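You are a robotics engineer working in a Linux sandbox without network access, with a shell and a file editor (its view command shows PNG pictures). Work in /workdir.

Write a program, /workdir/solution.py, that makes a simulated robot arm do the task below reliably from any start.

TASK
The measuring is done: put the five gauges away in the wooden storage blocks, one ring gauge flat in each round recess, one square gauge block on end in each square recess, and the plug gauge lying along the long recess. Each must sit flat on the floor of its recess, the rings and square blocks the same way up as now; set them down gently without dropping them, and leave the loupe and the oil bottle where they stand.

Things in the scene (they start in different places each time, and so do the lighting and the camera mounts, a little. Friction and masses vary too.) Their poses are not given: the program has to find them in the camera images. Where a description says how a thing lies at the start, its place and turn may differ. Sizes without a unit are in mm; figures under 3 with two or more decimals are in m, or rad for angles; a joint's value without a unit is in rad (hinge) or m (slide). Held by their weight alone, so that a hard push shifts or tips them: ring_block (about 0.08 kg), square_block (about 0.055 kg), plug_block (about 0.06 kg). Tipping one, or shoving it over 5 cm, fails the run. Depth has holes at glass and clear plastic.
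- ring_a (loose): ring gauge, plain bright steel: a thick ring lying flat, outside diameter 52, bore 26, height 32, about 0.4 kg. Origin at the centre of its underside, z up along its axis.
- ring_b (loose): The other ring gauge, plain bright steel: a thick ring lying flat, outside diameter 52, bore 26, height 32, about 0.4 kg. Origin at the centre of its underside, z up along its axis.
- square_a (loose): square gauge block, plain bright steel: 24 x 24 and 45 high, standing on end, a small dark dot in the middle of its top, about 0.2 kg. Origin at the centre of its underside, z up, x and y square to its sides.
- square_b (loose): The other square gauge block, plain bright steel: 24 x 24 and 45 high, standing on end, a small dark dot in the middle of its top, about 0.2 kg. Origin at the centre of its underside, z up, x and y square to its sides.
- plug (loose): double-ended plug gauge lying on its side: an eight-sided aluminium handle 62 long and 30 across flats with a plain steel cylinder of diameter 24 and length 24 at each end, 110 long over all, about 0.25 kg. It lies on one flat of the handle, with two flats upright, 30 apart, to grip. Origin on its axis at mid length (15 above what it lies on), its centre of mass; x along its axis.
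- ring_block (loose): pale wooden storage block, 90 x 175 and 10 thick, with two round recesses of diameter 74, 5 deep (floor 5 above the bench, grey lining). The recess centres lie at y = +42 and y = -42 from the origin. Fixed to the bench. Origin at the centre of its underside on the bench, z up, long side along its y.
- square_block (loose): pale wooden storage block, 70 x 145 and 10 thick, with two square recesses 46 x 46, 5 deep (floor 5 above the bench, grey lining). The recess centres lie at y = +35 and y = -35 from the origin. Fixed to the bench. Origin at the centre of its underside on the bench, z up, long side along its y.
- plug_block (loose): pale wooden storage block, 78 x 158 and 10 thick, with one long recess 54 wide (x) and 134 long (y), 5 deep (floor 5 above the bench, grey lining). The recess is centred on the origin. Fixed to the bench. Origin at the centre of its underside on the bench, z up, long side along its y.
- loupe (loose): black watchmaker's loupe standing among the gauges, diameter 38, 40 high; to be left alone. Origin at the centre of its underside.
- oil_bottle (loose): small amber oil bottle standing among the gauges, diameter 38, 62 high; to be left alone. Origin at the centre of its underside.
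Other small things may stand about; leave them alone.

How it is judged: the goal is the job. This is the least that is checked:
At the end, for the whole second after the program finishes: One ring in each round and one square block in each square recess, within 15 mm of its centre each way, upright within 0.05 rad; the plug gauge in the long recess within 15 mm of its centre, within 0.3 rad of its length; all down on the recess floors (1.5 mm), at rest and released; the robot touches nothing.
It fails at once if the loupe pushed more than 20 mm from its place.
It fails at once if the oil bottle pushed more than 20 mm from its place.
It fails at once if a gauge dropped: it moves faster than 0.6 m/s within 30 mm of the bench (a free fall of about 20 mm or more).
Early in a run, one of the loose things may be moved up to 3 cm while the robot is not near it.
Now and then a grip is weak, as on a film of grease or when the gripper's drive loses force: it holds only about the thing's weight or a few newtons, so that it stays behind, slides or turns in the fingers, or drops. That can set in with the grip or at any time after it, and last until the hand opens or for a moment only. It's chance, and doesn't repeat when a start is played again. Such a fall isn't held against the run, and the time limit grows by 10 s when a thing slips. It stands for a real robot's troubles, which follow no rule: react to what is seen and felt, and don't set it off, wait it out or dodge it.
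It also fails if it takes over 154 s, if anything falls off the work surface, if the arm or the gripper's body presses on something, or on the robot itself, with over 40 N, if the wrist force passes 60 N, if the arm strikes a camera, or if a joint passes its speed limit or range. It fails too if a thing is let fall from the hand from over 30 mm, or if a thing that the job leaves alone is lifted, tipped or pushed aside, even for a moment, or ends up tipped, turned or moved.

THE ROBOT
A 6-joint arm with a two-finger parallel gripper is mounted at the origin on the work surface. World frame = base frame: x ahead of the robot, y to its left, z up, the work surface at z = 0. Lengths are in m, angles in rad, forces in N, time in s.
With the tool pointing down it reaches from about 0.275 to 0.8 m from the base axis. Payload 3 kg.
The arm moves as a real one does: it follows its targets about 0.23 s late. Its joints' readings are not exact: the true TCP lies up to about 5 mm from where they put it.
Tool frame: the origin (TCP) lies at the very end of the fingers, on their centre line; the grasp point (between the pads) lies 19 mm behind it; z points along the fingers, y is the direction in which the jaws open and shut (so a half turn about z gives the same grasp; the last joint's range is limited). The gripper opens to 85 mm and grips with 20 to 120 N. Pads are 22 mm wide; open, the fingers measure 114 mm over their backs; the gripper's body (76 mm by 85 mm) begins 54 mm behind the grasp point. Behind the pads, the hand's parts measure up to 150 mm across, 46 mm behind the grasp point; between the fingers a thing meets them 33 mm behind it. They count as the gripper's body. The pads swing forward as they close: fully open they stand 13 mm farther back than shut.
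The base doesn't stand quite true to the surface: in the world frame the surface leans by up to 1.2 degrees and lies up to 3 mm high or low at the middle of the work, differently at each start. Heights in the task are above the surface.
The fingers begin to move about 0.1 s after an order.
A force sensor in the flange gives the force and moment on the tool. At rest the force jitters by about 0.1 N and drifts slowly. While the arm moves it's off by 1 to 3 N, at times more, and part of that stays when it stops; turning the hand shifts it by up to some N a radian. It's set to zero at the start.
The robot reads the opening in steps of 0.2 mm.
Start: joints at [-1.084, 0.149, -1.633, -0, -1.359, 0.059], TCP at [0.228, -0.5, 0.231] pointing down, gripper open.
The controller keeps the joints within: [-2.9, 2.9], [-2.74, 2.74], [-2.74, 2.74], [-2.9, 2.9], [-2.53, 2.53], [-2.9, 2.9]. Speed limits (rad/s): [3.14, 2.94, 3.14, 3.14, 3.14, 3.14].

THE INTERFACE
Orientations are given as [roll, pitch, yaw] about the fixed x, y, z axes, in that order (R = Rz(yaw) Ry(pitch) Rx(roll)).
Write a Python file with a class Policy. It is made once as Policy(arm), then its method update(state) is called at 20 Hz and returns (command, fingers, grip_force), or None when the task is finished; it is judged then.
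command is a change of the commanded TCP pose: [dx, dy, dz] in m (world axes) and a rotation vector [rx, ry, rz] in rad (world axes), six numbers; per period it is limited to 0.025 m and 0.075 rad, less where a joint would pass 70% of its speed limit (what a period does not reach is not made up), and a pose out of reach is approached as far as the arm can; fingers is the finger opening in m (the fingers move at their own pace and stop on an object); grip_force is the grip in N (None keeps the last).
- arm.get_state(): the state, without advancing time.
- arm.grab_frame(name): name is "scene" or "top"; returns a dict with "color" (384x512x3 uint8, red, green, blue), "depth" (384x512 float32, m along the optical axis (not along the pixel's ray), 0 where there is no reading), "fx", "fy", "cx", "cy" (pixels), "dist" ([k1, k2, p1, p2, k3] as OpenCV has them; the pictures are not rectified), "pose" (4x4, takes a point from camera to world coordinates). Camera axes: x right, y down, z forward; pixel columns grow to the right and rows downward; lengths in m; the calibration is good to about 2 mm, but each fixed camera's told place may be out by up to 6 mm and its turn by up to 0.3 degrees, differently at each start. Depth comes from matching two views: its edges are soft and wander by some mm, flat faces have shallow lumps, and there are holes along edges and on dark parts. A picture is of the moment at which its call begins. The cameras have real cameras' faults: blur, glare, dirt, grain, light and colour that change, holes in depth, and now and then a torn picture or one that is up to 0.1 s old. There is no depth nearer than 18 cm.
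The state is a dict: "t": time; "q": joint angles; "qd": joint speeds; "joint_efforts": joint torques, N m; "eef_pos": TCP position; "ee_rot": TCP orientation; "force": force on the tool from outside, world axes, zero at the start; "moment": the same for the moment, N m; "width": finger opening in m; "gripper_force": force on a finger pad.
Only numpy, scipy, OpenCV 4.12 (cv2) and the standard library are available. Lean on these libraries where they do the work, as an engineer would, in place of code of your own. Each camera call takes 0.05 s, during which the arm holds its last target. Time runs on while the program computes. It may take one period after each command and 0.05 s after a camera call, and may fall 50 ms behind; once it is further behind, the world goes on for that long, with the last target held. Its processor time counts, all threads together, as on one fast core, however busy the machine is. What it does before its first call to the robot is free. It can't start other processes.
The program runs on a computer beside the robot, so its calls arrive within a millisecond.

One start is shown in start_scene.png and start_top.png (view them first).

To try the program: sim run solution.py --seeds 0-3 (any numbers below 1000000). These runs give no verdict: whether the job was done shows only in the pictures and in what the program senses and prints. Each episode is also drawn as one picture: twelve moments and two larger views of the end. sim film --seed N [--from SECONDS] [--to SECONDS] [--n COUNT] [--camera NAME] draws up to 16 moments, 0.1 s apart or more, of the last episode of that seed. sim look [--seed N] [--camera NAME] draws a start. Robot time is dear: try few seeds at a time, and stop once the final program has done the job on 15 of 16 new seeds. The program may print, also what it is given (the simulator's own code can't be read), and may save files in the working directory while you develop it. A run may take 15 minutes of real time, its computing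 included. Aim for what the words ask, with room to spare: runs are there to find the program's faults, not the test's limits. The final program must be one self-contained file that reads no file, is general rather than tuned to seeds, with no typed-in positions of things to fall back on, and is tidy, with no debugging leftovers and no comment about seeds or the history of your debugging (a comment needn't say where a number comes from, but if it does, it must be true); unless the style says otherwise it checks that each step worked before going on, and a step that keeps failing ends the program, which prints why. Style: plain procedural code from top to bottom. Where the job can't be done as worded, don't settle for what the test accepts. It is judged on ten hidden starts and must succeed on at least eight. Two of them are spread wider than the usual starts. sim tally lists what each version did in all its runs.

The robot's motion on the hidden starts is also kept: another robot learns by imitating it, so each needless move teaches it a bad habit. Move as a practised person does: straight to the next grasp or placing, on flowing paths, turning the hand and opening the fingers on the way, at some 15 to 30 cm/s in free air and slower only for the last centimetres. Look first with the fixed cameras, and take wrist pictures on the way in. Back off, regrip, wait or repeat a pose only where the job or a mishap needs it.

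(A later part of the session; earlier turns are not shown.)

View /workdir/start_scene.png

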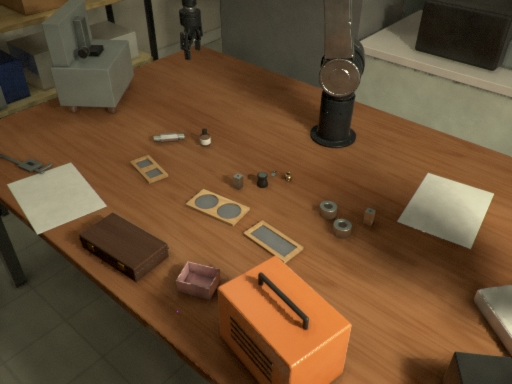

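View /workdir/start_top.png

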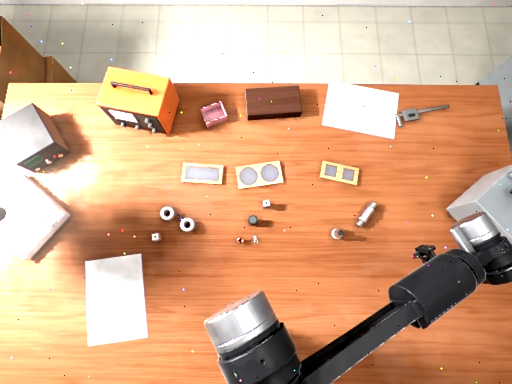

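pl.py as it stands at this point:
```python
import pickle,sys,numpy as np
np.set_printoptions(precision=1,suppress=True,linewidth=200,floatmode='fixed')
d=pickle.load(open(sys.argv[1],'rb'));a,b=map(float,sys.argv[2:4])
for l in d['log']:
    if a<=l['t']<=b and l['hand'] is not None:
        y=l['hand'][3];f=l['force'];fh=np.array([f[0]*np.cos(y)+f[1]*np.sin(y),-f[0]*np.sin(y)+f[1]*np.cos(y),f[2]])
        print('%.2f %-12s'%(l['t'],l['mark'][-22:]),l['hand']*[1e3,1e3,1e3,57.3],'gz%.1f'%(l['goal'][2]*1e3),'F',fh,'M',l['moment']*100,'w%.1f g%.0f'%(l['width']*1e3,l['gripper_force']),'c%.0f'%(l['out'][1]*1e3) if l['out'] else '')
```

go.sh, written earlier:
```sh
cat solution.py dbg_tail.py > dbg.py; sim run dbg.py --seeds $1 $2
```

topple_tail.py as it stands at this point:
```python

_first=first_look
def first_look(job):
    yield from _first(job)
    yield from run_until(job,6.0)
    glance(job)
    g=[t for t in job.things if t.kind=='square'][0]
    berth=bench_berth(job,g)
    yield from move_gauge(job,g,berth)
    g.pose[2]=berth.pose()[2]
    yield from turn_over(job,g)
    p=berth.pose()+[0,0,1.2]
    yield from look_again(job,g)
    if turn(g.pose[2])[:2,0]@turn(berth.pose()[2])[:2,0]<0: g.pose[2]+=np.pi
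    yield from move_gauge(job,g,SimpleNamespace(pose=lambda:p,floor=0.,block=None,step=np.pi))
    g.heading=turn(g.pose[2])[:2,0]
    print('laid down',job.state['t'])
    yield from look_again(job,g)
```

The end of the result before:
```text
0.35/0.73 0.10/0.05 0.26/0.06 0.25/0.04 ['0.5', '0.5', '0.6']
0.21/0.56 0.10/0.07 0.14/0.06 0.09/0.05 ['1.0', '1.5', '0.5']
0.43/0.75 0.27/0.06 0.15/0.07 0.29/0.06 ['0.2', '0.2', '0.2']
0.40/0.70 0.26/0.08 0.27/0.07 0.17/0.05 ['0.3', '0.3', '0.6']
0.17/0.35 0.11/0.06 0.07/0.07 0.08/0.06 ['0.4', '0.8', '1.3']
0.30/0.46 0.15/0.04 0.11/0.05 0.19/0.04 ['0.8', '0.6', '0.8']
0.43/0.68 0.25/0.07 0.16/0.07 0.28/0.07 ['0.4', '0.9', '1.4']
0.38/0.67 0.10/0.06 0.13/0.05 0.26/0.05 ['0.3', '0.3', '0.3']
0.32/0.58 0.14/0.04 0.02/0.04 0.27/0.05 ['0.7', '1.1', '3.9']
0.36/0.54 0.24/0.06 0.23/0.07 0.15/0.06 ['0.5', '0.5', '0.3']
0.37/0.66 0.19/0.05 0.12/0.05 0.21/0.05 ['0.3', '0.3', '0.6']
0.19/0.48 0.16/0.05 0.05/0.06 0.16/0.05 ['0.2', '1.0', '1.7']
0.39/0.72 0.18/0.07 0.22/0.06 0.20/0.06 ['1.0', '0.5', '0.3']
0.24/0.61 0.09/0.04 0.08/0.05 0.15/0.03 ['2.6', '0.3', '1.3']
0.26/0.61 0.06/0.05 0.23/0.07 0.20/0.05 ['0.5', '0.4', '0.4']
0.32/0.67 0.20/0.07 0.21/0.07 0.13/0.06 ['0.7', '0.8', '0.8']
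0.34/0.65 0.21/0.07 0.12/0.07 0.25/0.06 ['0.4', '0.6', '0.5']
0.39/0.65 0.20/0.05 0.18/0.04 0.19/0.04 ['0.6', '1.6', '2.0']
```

```bash
cd /workdir; cat > force_tail.py <<'E'

_sv=survey;_n=[0]
def survey(job):
    _n[0]+=1
    if _n[0]==1: raise Failure('forced')
    _sv(job)
E
cat solution.py force_tail.py topple_tail.py dbg_tail.py > topple.py; sed -i 's/run_until(job,6.0)/run_until(job,4.0)/' topple.py; sim run topple.py --seeds 11
```

```text
seed 11: ran (107.8 s, 0.7 s of it while the program computed)
  peaks (forces smoothed over 0.04 s; joint_speed as a share of its limit): {'wrist_N': 31.3, 'joint_speed': 0.44}
  printed:
    forced; looking again
    the ring has moved
      grip t 7.0 w 23.7 innov 1.4
       square touch -0.0 t 10.2
      grip t 15.7 w 23.5 innov 0.4
       square touch -3.4 t 20.6
      found fallen square [ 0.377 -0.448  0.699] 0.0 None False 22.5167
      grip t 25.8 w 23.5 innov -1.1
       fallen square touch 0.1 t 30.5
    laid down 30.6167
      found fallen square [ 0.376 -0.453  1.88 ] 0.0 None False 32.4167
      grip t 35.2 w 51.5 innov 4.3
       ring touch 1.2 t 38.0
      grip t 41.3 w 23.5 innov -0.3
       fallen square touch 0.1 t 45.2
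      grip t 48.7 w 23.5 innov -0.4
       fallen square touch -3.5 t 53.2
      found square [ 0.371 -0.454  0.686] 0.0 None True 55.1667
      grip t 61.7 w 23.5 innov -3.8
       square touch -6.8 t 67.0
      grip t 71.5 w 23.5 innov 0.4
       fallen square touch -4.0 t 76.0
      found square [ 0.366 -0.452  0.66 ] 0.0 None False 78.0583
      grip t 81.5 w 23.7 innov 0.9
       square touch 0.9 t 85.7
      grip t 88.3 w 29.5 innov 0.6
       plug touch -0.3 t 91.0
      grip t 95.2 w 23.7 innov -0.3
       square touch 1.3 t 98.0
      grip t 101.0 w 52.2 innov -5.7
       ring touch -0.1 t 104.8
    all five gauges are put away
    LOG /workdir/logs/21967106.pkl
seed 11 drawn, picture: /workdir/pics/film_36_11.png
1 run
```

```bash
cd /workdir; sim run solution.py --seeds 100-107
```

```text
seed 100: ran (33.34 s, 0.54 s of it while the program computed)
  peaks (forces smoothed over 0.04 s; joint_speed as a share of its limit): {'wrist_N': 20.3, 'joint_speed': 0.42}
  printed:
    the square has moved
    all five gauges are put away
seed 101: ran (31.62 s, 0.53 s of it while the program computed)
  peaks (forces smoothed over 0.04 s; joint_speed as a share of its limit): {'wrist_N': 23.56, 'joint_speed': 0.42}
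  printed:
    the ring has moved
    all five gauges are put away
seed 102: ran (33.85 s, 0.55 s of it while the program computed)
  peaks (forces smoothed over 0.04 s; joint_speed as a share of its limit): {'wrist_N': 20.21, 'joint_speed': 0.38}
  printed:
    the ring_block has moved
    all five gauges are put away
seed 103: ran (39.83 s, 0.53 s of it while the program computed)
  peaks (forces smoothed over 0.04 s; joint_speed as a share of its limit): {'wrist_N': 23.46, 'joint_speed': 0.36}
  printed:
    the plug_block has moved
    ring gauge: it has slid in the fingers
    ring gauge: it did not touch down at the height of the floor
    all five gauges are put away
seed 104: ran (40.78 s, 0.53 s of it while the program computed)
  peaks (forces smoothed over 0.04 s; joint_speed as a share of its limit): {'wrist_N': 15.3, 'joint_speed': 0.31}
  printed:
    ring gauge: it slipped out of the fingers
    the ring has moved
    all five gauges are put away
seed 105: ran (40.78 s, 0.53 s of it while the program computed)
  peaks (forces smoothed over 0.04 s; joint_speed as a share of its limit): {'wrist_N': 16.28, 'joint_speed': 0.41}
  printed:
    the square has moved
    plug gauge: it slipped out of the fingers
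    the plug has moved
    plug gauge: it slipped out of the fingers
    the plug has moved
    all five gauges are put away
seed 106: ran (36.26 s, 0.56 s of it while the program computed)
  peaks (forces smoothed over 0.04 s; joint_speed as a share of its limit): {'wrist_N': 21.76, 'joint_speed': 0.43}
  printed:
    the square has moved
    all five gauges are put away
seed 107: ran (36.28 s, 0.53 s of it while the program computed)
  peaks (forces smoothed over 0.04 s; joint_speed as a share of its limit): {'wrist_N': 16.76, 'joint_speed': 0.47}
  printed:
    the ring_block has moved
    ring gauge: it slipped out of the fingers
    the ring has moved
    all five gauges are put away
seed 100 drawn, picture: /workdir/pics/film_44_100.png
seed 101 drawn, picture: /workdir/pics/film_44_101.png
seed 102 drawn, picture: /workdir/pics/film_44_102.png
seed 103 drawn, picture: /workdir/pics/film_44_103.png
seed 104 drawn, picture: /workdir/pics/film_44_104.png
seed 105 drawn, picture: /workdir/pics/film_44_105.png
seed 106 drawn, picture: /workdir/pics/film_44_106.png
seed 107 drawn, picture: /workdir/pics/film_44_107.png
8 run
```

```bash
cd /workdir; cat > ends.py <<'E'
import cv2,sys,numpy as np
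ims=[]
for f in sys.argv[2:]:
    im=cv2.imread(f);b=im[675:]
    t=np.hstack([b[115:305,110:480],b[140:330,730:1100]]);t=cv2.resize(t,None,fx=1.4,fy=1.4,interpolation=cv2.INTER_CUBIC)
    cv2.putText(t,f.split('_')[-1][:-4],(5,20),0,.7,(0,255,255),2);ims.append(t)
cv2.imwrite(sys.argv[1],np.vstack([np.hstack(ims[i:i+2]) for i in range(0,len(ims),2)]))
E
python3 ends.py e1.png pics/film_44_10?.png; sim run solution.py --seeds 108-115
```

View /workdir/e1.png

```text
seed 108: ran (38.19 s, 0.49 s of it while the program computed)
  peaks (forces smoothed over 0.04 s; joint_speed as a share of its limit): {'wrist_N': 20.79, 'joint_speed': 0.41}
  printed:
    ring gauge: it slipped out of the fingers
    the ring has moved
    all five gauges are put away
seed 109: ran (37.61 s, 0.51 s of it while the program computed)
  peaks (forces smoothed over 0.04 s; joint_speed as a share of its limit): {'wrist_N': 20.88, 'joint_speed': 0.29}
  printed:
    square gauge: it slipped out of the fingers
    the square has moved
    all five gauges are put away
seed 110: ran (37.28 s, 0.53 s of it while the program computed)
  peaks (forces smoothed over 0.04 s; joint_speed as a share of its limit): {'wrist_N': 28.77, 'joint_speed': 0.41}
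  printed:
    the square_block has moved
    ring gauge: it slipped out of the fingers
    the ring has moved
    all five gauges are put away
seed 111: ran (29.12 s, 0.47 s of it while the program computed)
  peaks (forces smoothed over 0.04 s; joint_speed as a share of its limit): {'wrist_N': 20.85, 'joint_speed': 0.36}
  printed:
    the plug has moved
    all five gauges are put away
seed 112: ran (31.91 s, 0.46 s of it while the program computed)
  peaks (forces smoothed over 0.04 s; joint_speed as a share of its limit): {'wrist_N': 17.48, 'joint_speed': 0.26}
  printed:
    the plug_block has moved
    all five gauges are put away
seed 113: ran (41.44 s, 0.49 s of it while the program computed)
  peaks (forces smoothed over 0.04 s; joint_speed as a share of its limit): {'wrist_N': 17.87, 'joint_speed': 0.4}
  printed:
    the plug has moved
    plug gauge: it slipped out of the fingers
    the plug has moved
    plug gauge: it slipped out of the fingers
    the plug has moved
    all five gauges are put away
seed 114: ran (35.18 s, 0.43 s of it while the program computed)
  peaks (forces smoothed over 0.04 s; joint_speed as a share of its limit): {'wrist_N': 21.52, 'joint_speed': 0.34}
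  printed:
    the square_block has moved
    all five gauges are put away
seed 115: ran (35.64 s, 0.44 s of it while the program computed)
  peaks (forces smoothed over 0.04 s; joint_speed as a share of its limit): {'wrist_N': 19.78, 'joint_speed': 0.35}
  printed:
    all five gauges are put away
seed 108 drawn, picture: /workdir/pics/film_52_108.png
seed 109 drawn, picture: /workdir/pics/film_52_109.png
seed 110 drawn, picture: /workdir/pics/film_52_110.png
seed 111 drawn, picture: /workdir/pics/film_52_111.png
seed 112 drawn, picture: /workdir/pics/film_52_112.png
seed 113 drawn, picture: /workdir/pics/film_52_113.png
seed 114 drawn, picture: /workdir/pics/film_52_114.png
seed 115 drawn, picture: /workdir/pics/film_52_115.png
8 run
```

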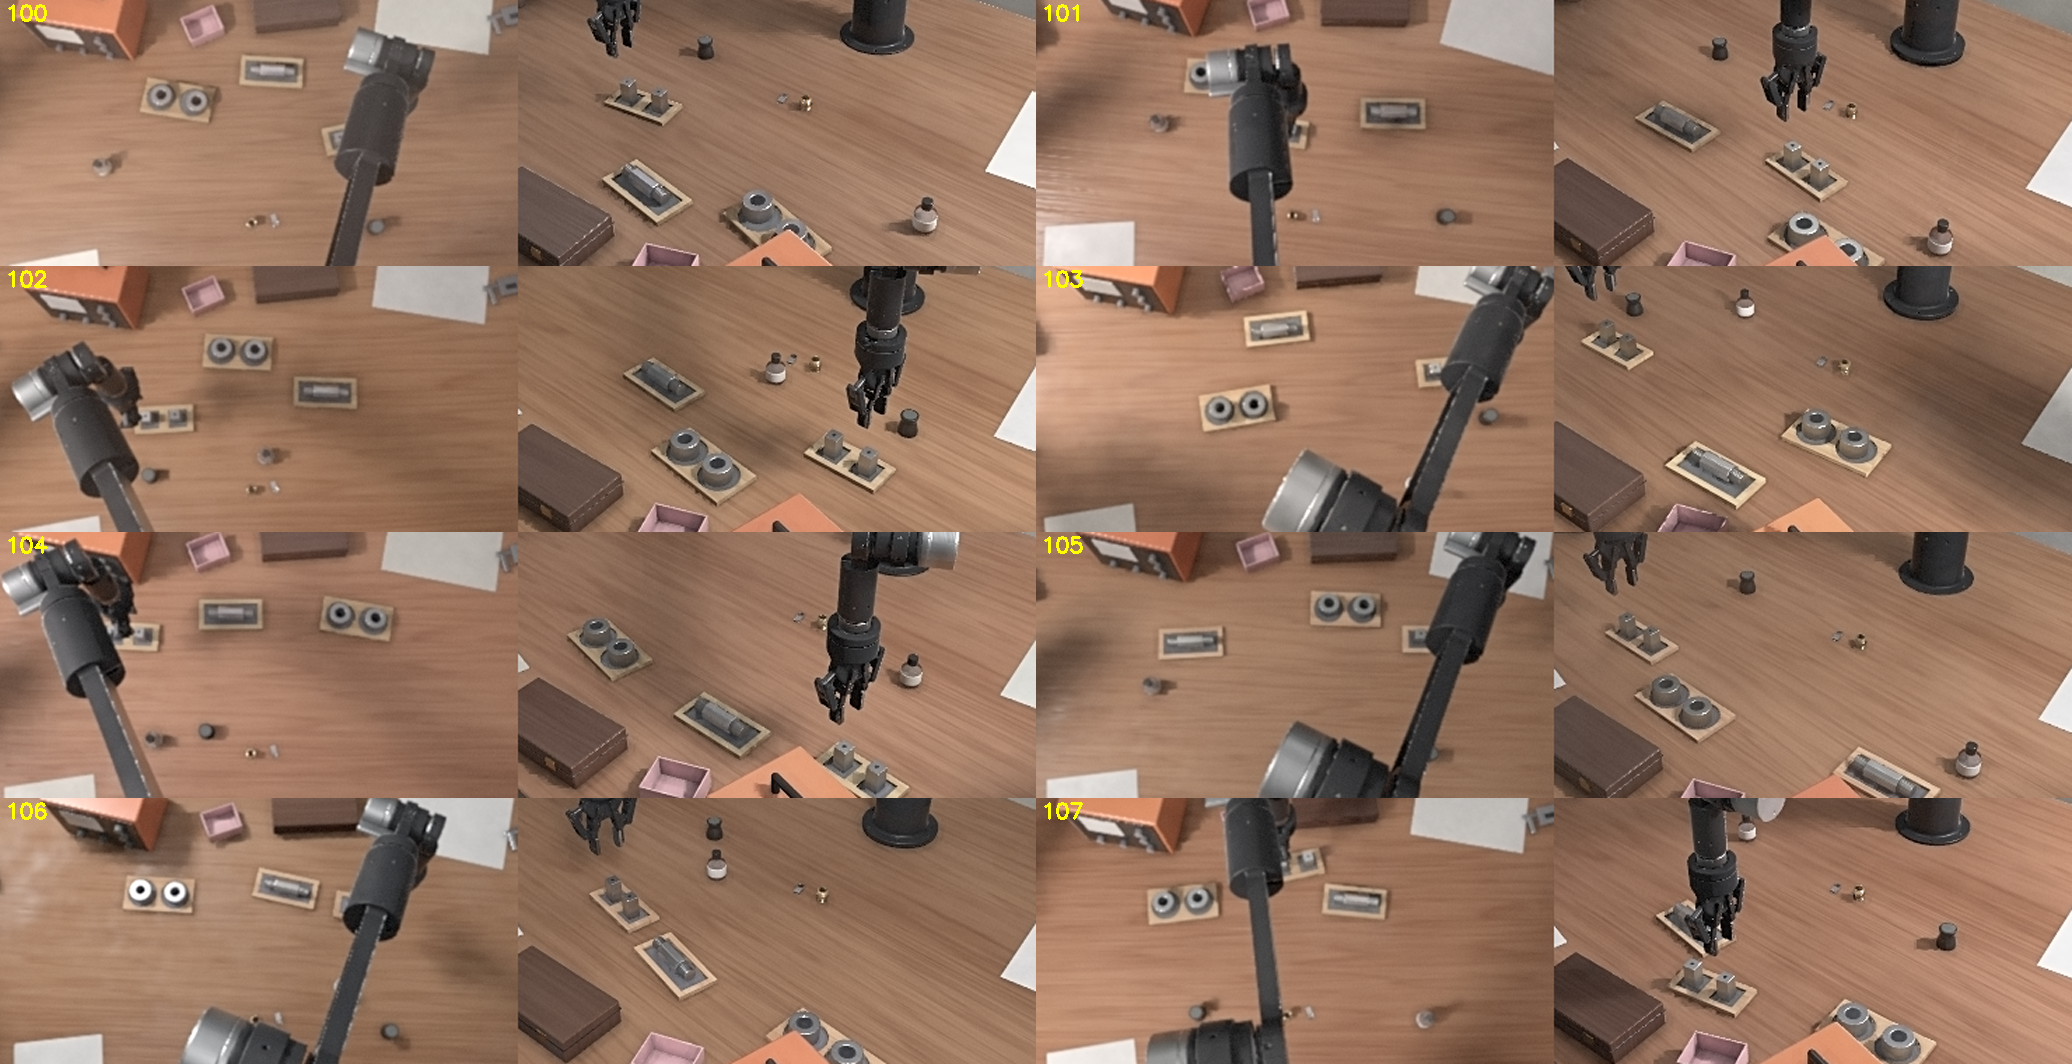

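```bash
cd /workdir; python3 ends.py e2.png pics/film_52_1*.png; sim film --seed 113 --from 0 --to 41 --n 16 >/dev/null; cp pics/film_52_113.png a113.png; cp pics/film_44_105.png a105.png; sim tally | tail -2; rm logs/*; sh go.sh 105; sh go.sh 113
```

View /workdir/e2.png

```text
version 9, topple.py: 1 runs, on seeds 11; peak wrist force 31 N, highest fall 0 mm, largest shift of a thing to be left alone 0 mm
version 10, solution.py as it stands: 16 runs, on seeds 100-115; peak wrist force 29 N, highest fall 0 mm, largest shift of a thing to be left alone 0 mm
seed 105: ran (34.38 s, 0.48 s of it while the program computed)
  peaks (forces smoothed over 0.04 s; joint_speed as a share of its limit): {'wrist_N': 16.42, 'joint_speed': 0.41}
  printed:
    the square has moved
      grip t 3.6 w 29.5 innov -0.9
       plug touch -1.9 t 8.0
      grip t 10.9 w 52.2 innov -0.1
       ring touch 1.1 t 14.1
      grip t 16.7 w 52.2 innov -0.3
       ring touch 0.7 t 19.3
      grip t 22.4 w 23.7 innov 0.1
       square touch 1.3 t 25.7
      grip t 28.9 w 23.7 innov 0.4
       square touch 0.8 t 31.5
    all five gauges are put away
    LOG /workdir/logs/22351578.pkl
seed 105 drawn, picture: /workdir/pics/film_53_105.png
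1 run
seed 113: ran (38.5 s, 0.5 s of it while the program computed)
  peaks (forces smoothed over 0.04 s; joint_speed as a share of its limit): {'wrist_N': 19.01, 'joint_speed': 0.39}
  printed:
      grip t 3.4 w 24.2 innov -0.3
       square touch -0.1 t 7.7
      grip t 10.3 w 23.7 innov -0.1
    the plug has moved
       square touch -0.1 t 13.1
      grip t 16.4 w 51.5 innov -0.1
       ring touch 0.2 t 19.7
      grip t 22.8 w 29.5 innov -0.4
    plug gauge: it slipped out of the fingers
    the plug has moved
      grip t 26.4 w 29.5 innov -0.4
       plug touch 0.5 t 29.9
      grip t 32.5 w 51.1 innov -0.4
       ring touch 0.2 t 35.5
    all five gauges are put away
    LOG /workdir/logs/22419041.pkl
seed 113 drawn, picture: /workdir/pics/film_54_113.png
1 run
```

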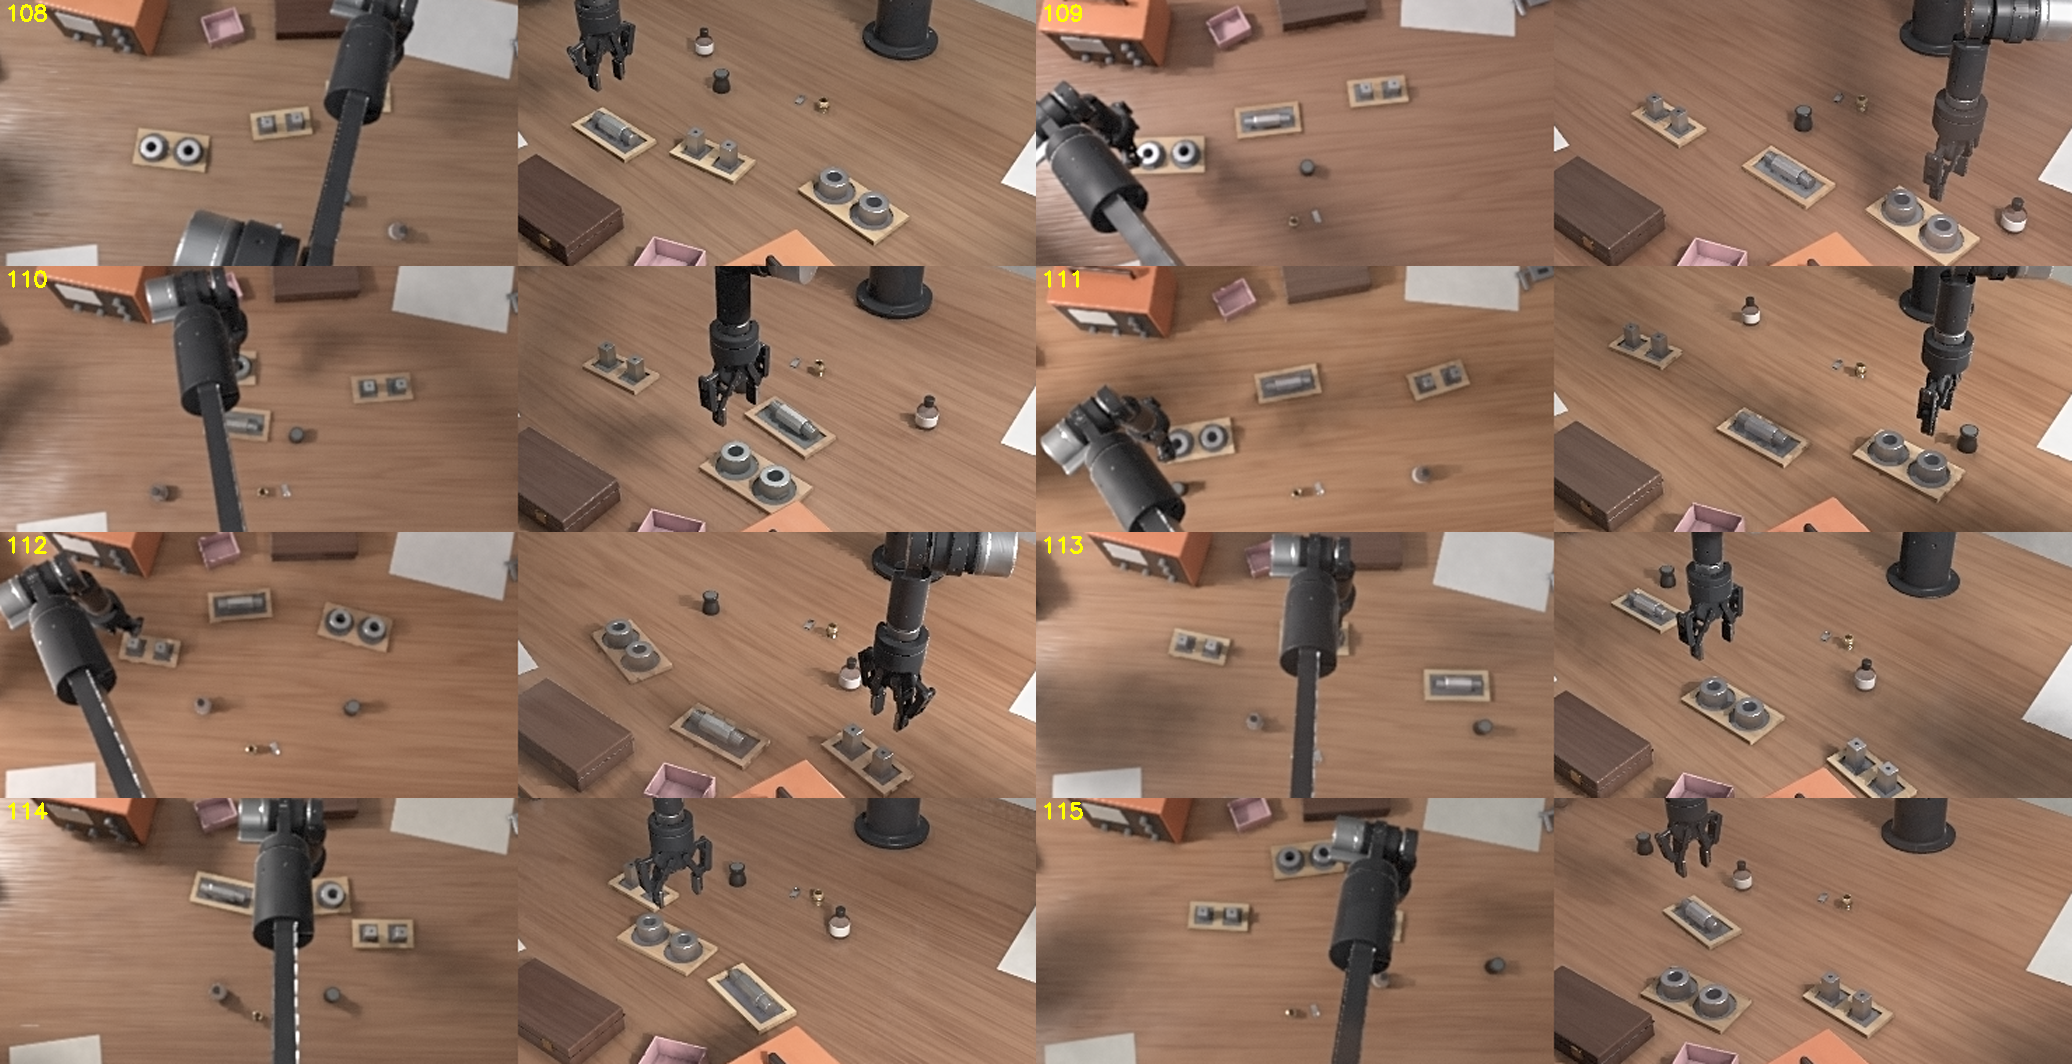

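```bash
cd /workdir; python3 pl.py logs/22419041.pkl 22.6 23.6 | cut -c1-150; echo; python3 pl.py logs/22419041.pkl 26.25 27.2 | cut -c1-150; grep -n "print(" solution.py; grep -niE "seed|debug|DBG" solution.py
```

```text
22.60 t_away/move_gauge/grip [458.2  67.6   9.9 -58.0] gz9.0 F [-0.8 -0.4  0.8] M [-2.4  5.2 -2.8] w34.3 g0 c0
22.65 t_away/move_gauge/grip [458.2  67.6   9.8 -58.0] gz9.0 F [-0.4 -3.0  1.4] M [-29.3  42.3  -0.9] w30.3 g1 c0
22.70 t_away/move_gauge/grip [458.3  67.6   9.9 -58.0] gz9.0 F [-1.0  0.3  8.5] M [ 7.1 -0.2 -3.1] w29.5 g22 c0
22.75 ove_gauge/carry/travel [458.3  67.7   9.9 -58.0] gz9.0 F [-1.1  0.0  8.4] M [13.5  4.4 -2.9] w29.5 g22 c0
22.80 ove_gauge/carry/travel [458.4  67.7   9.9 -58.0] gz9.2 F [-0.8  0.1  8.7] M [10.5  3.0 -2.9] w29.5 g22 c0
22.85 ove_gauge/carry/travel [458.4  67.7   9.9 -58.0] gz10.3 F [-1.2  0.3  8.3] M [11.0  4.5 -0.9] w29.5 g22 c0
22.90 ove_gauge/carry/travel [458.3  67.6   9.9 -58.0] gz12.9 F [-0.4  0.0  0.9] M [-0.1 -1.3 -3.5] w29.5 g21 c0
22.95 ove_gauge/carry/travel [458.3  67.6   9.8 -58.0] gz17.4 F [-0.9  0.3  0.2] M [ 0.7 -0.2 -3.5] w29.9 g8 c0
23.00 ove_gauge/carry/travel [458.3  67.6   9.8 -58.0] gz23.8 F [-0.6 -0.0  0.0] M [ 1.7 -0.8 -2.3] w29.9 g7 c0
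23.05 ove_gauge/carry/travel [458.2  67.6   9.9 -58.0] gz31.7 F [-0.3  0.9 -0.9] M [  3.9 -12.8  -3.3] w29.9 g7 c0
23.10 ove_gauge/carry/travel [456.9  67.3  11.1 -58.0] gz40.5 F [-0.5  0.0 -1.2] M [  6.4 -10.1  -5.0] w29.9 g6 c0
23.15 ove_gauge/carry/travel [455.1  67.0  14.3 -58.0] gz49.5 F [-0.7 -0.3 -0.9] M [ 5.0 -7.2 -2.2] w29.9 g6 c0
23.20 ove_gauge/carry/travel [453.5  66.7  19.3 -58.0] gz58.4 F [-0.0  0.2 -0.1] M [ 5.4 -9.9 -3.5] w29.9 g5 c0
23.25 ove_gauge/carry/travel [452.6  66.6  26.0 -58.0] gz66.4 F [ 0.1 -0.1 -0.0] M [  8.3 -15.6  -4.1] w29.0 g0 c0
23.30 ove_gauge/carry/travel [453.0  66.8  34.0 -58.0] gz73.0 F [-0.5 -1.0  0.2] M [-0.0 -0.4 -5.7] w21.0 g0 c0
23.35 put_away     [453.8  67.0  42.4 -58.0] gz42.4 F [-0.3 -0.8  0.6] M [-0.3 -1.0 -2.1] w12.9 g0 c46
23.40 gauge/reach_for/travel [454.5  67.2  50.4 -58.0] gz42.4 F [-0.6 -0.1  0.3] M [ 5.9 -1.0 -1.8] w4.9 g0 c46
23.45 gauge/reach_for/travel [455.2  66.6  57.3 -58.1] gz42.5 F [-0.5 -0.9  0.9] M [ 2.7 -2.0 -1.5] w0.2 g0 c46
23.50 gauge/reach_for/travel [456.3  65.9  60.9 -58.1] gz43.6 F [-0.0  0.4  1.8] M [-0.2 -7.7 -3.9] w6.1 g0 c46
23.55 gauge/reach_for/travel [456.5  65.8  61.1 -58.1] gz46.3 F [-1.4 -1.4 -0.5] M [-0.4  8.7 -5.3] w13.6 g0 c46
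23.60 gauge/reach_for/travel [458.3  66.1  60.7 -58.1] gz50.8 F [-1.1  0.0  1.0] M [-0.4 -1.5 -5.1] w21.0 g0 c46

26.25 t_away/move_gauge/grip [450.6  63.5   9.8 -58.2] gz9.0 F [ 0.1 -2.9  2.0] M [-29.0  38.0  -1.1] w30.3 g1 c0
26.30 t_away/move_gauge/grip [450.8  63.5   9.9 -58.2] gz9.0 F [-1.0  0.5  8.2] M [ 8.9 -3.2 -2.4] w29.5 g22 c0
26.35 ove_gauge/carry/travel [450.8  63.5   9.9 -58.2] gz9.0 F [-1.5  0.1  8.3] M [13.9  2.1 -3.3] w29.5 g22 c0
26.40 ove_gauge/carry/travel [450.8  63.5   9.9 -58.2] gz9.2 F [-1.3  0.0  8.3] M [12.7  1.8 -2.8] w29.5 g22 c0
26.45 ove_gauge/carry/travel [450.8  63.5   9.9 -58.2] gz10.3 F [-1.2 -0.1  8.8] M [12.5  2.1 -3.3] w29.5 g22 c0
26.50 ove_gauge/carry/travel [450.8  63.5   9.9 -58.2] gz12.9 F [-1.2  0.2  8.1] M [13.0  1.3 -3.2] w29.5 g22 c0
26.55 ove_gauge/carry/travel [450.8  63.5   9.9 -58.2] gz17.4 F [-1.2  0.2  8.5] M [13.5  1.9 -3.0] w29.5 g22 c0
26.60 ove_gauge/carry/travel [450.8  63.5   9.9 -58.2] gz23.8 F [-1.2  0.1  8.8] M [12.3  2.0 -3.8] w29.5 g22 c0
26.65 ove_gauge/carry/travel [450.8  63.5   9.9 -58.2] gz31.7 F [-0.1  1.9  2.4] M [  9.0 -28.4  -2.8] w29.5 g21 c0
26.70 ove_gauge/carry/travel [449.8  63.3  10.8 -58.2] gz40.5 F [-1.2  0.8 -3.0] M [ 2.2 -9.6 -5.0] w29.5 g21 c0
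26.75 ove_gauge/carry/travel [447.8  62.8  13.8 -58.2] gz49.5 F [-2.2 -0.2 -3.5] M [ 1.6 -3.2 -7.5] w29.5 g21 c0
26.80 ove_gauge/carry/travel [445.9  62.2  18.7 -58.2] gz58.4 F [-1.3 -0.8 -3.0] M [-0.1  1.3 -6.9] w29.5 g21 c0
26.85 ove_gauge/carry/travel [444.8  61.9  25.2 -58.3] gz66.4 F [-1.5 -1.9 -3.0] M [-1.2  4.2 -8.1] w29.5 g21 c0
26.90 ove_gauge/carry/travel [445.2  61.8  33.2 -58.3] gz72.9 F [-0.3  0.3 -2.9] M [ 1.1  1.0 -3.3] w29.5 g21 c0
26.95 ove_gauge/carry/travel [446.1  61.6  41.5 -58.3] gz77.6 F [-0.5 -0.6 -2.6] M [ 3.1 -1.9 -1.3] w29.5 g21 c0
27.00 ove_gauge/carry/travel [447.0  60.7  49.5 -58.4] gz80.4 F [-1.0 -0.4 -2.1] M [ 7.4 -2.3 -4.6] w29.5 g21 c0
27.05 ove_gauge/carry/travel [448.0  58.4  56.8 -58.5] gz81.7 F [-1.4 -0.4 -2.0] M [ 9.5 -2.6 -8.1] w29.5 g21 c0
27.10 ove_gauge/carry/travel [449.3  54.5  63.3 -58.8] gz81.9 F [-2.0 -0.1 -2.6] M [11.6  0.6 -6.6] w29.5 g21 c0
27.15 ove_gauge/carry/travel [451.4  48.6  68.8 -59.2] gz81.9 F [-1.8  0.2 -1.4] M [ 8.9  1.6 -4.3] w29.5 g21 c0
27.20 ove_gauge/carry/travel [454.0  40.9  73.0 -59.8] gz81.9 F [-1.7 -0.3 -1.6] M [ 9.7 -1.8 -7.1] w29.5 g21 c0
662:        print(f"the {thing.kind} has moved")
758:def footprint(kind, cell=0.004):
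765:FOOTPRINTS = {kind: footprint(kind) for kind in SHAPES}
1144:        print(f"{gauge.kind} gauge: it has slid in the fingers")
1248:            print(f"{gauge.kind} gauge: {mishap}")
1271:        print(f"{failure}; looking again")
1293:            print(f"{gauge.kind} gauge: it is not seen in its recess")
1296:            print("all five gauges are put away")
1313:            print("stopped:", failure)
```

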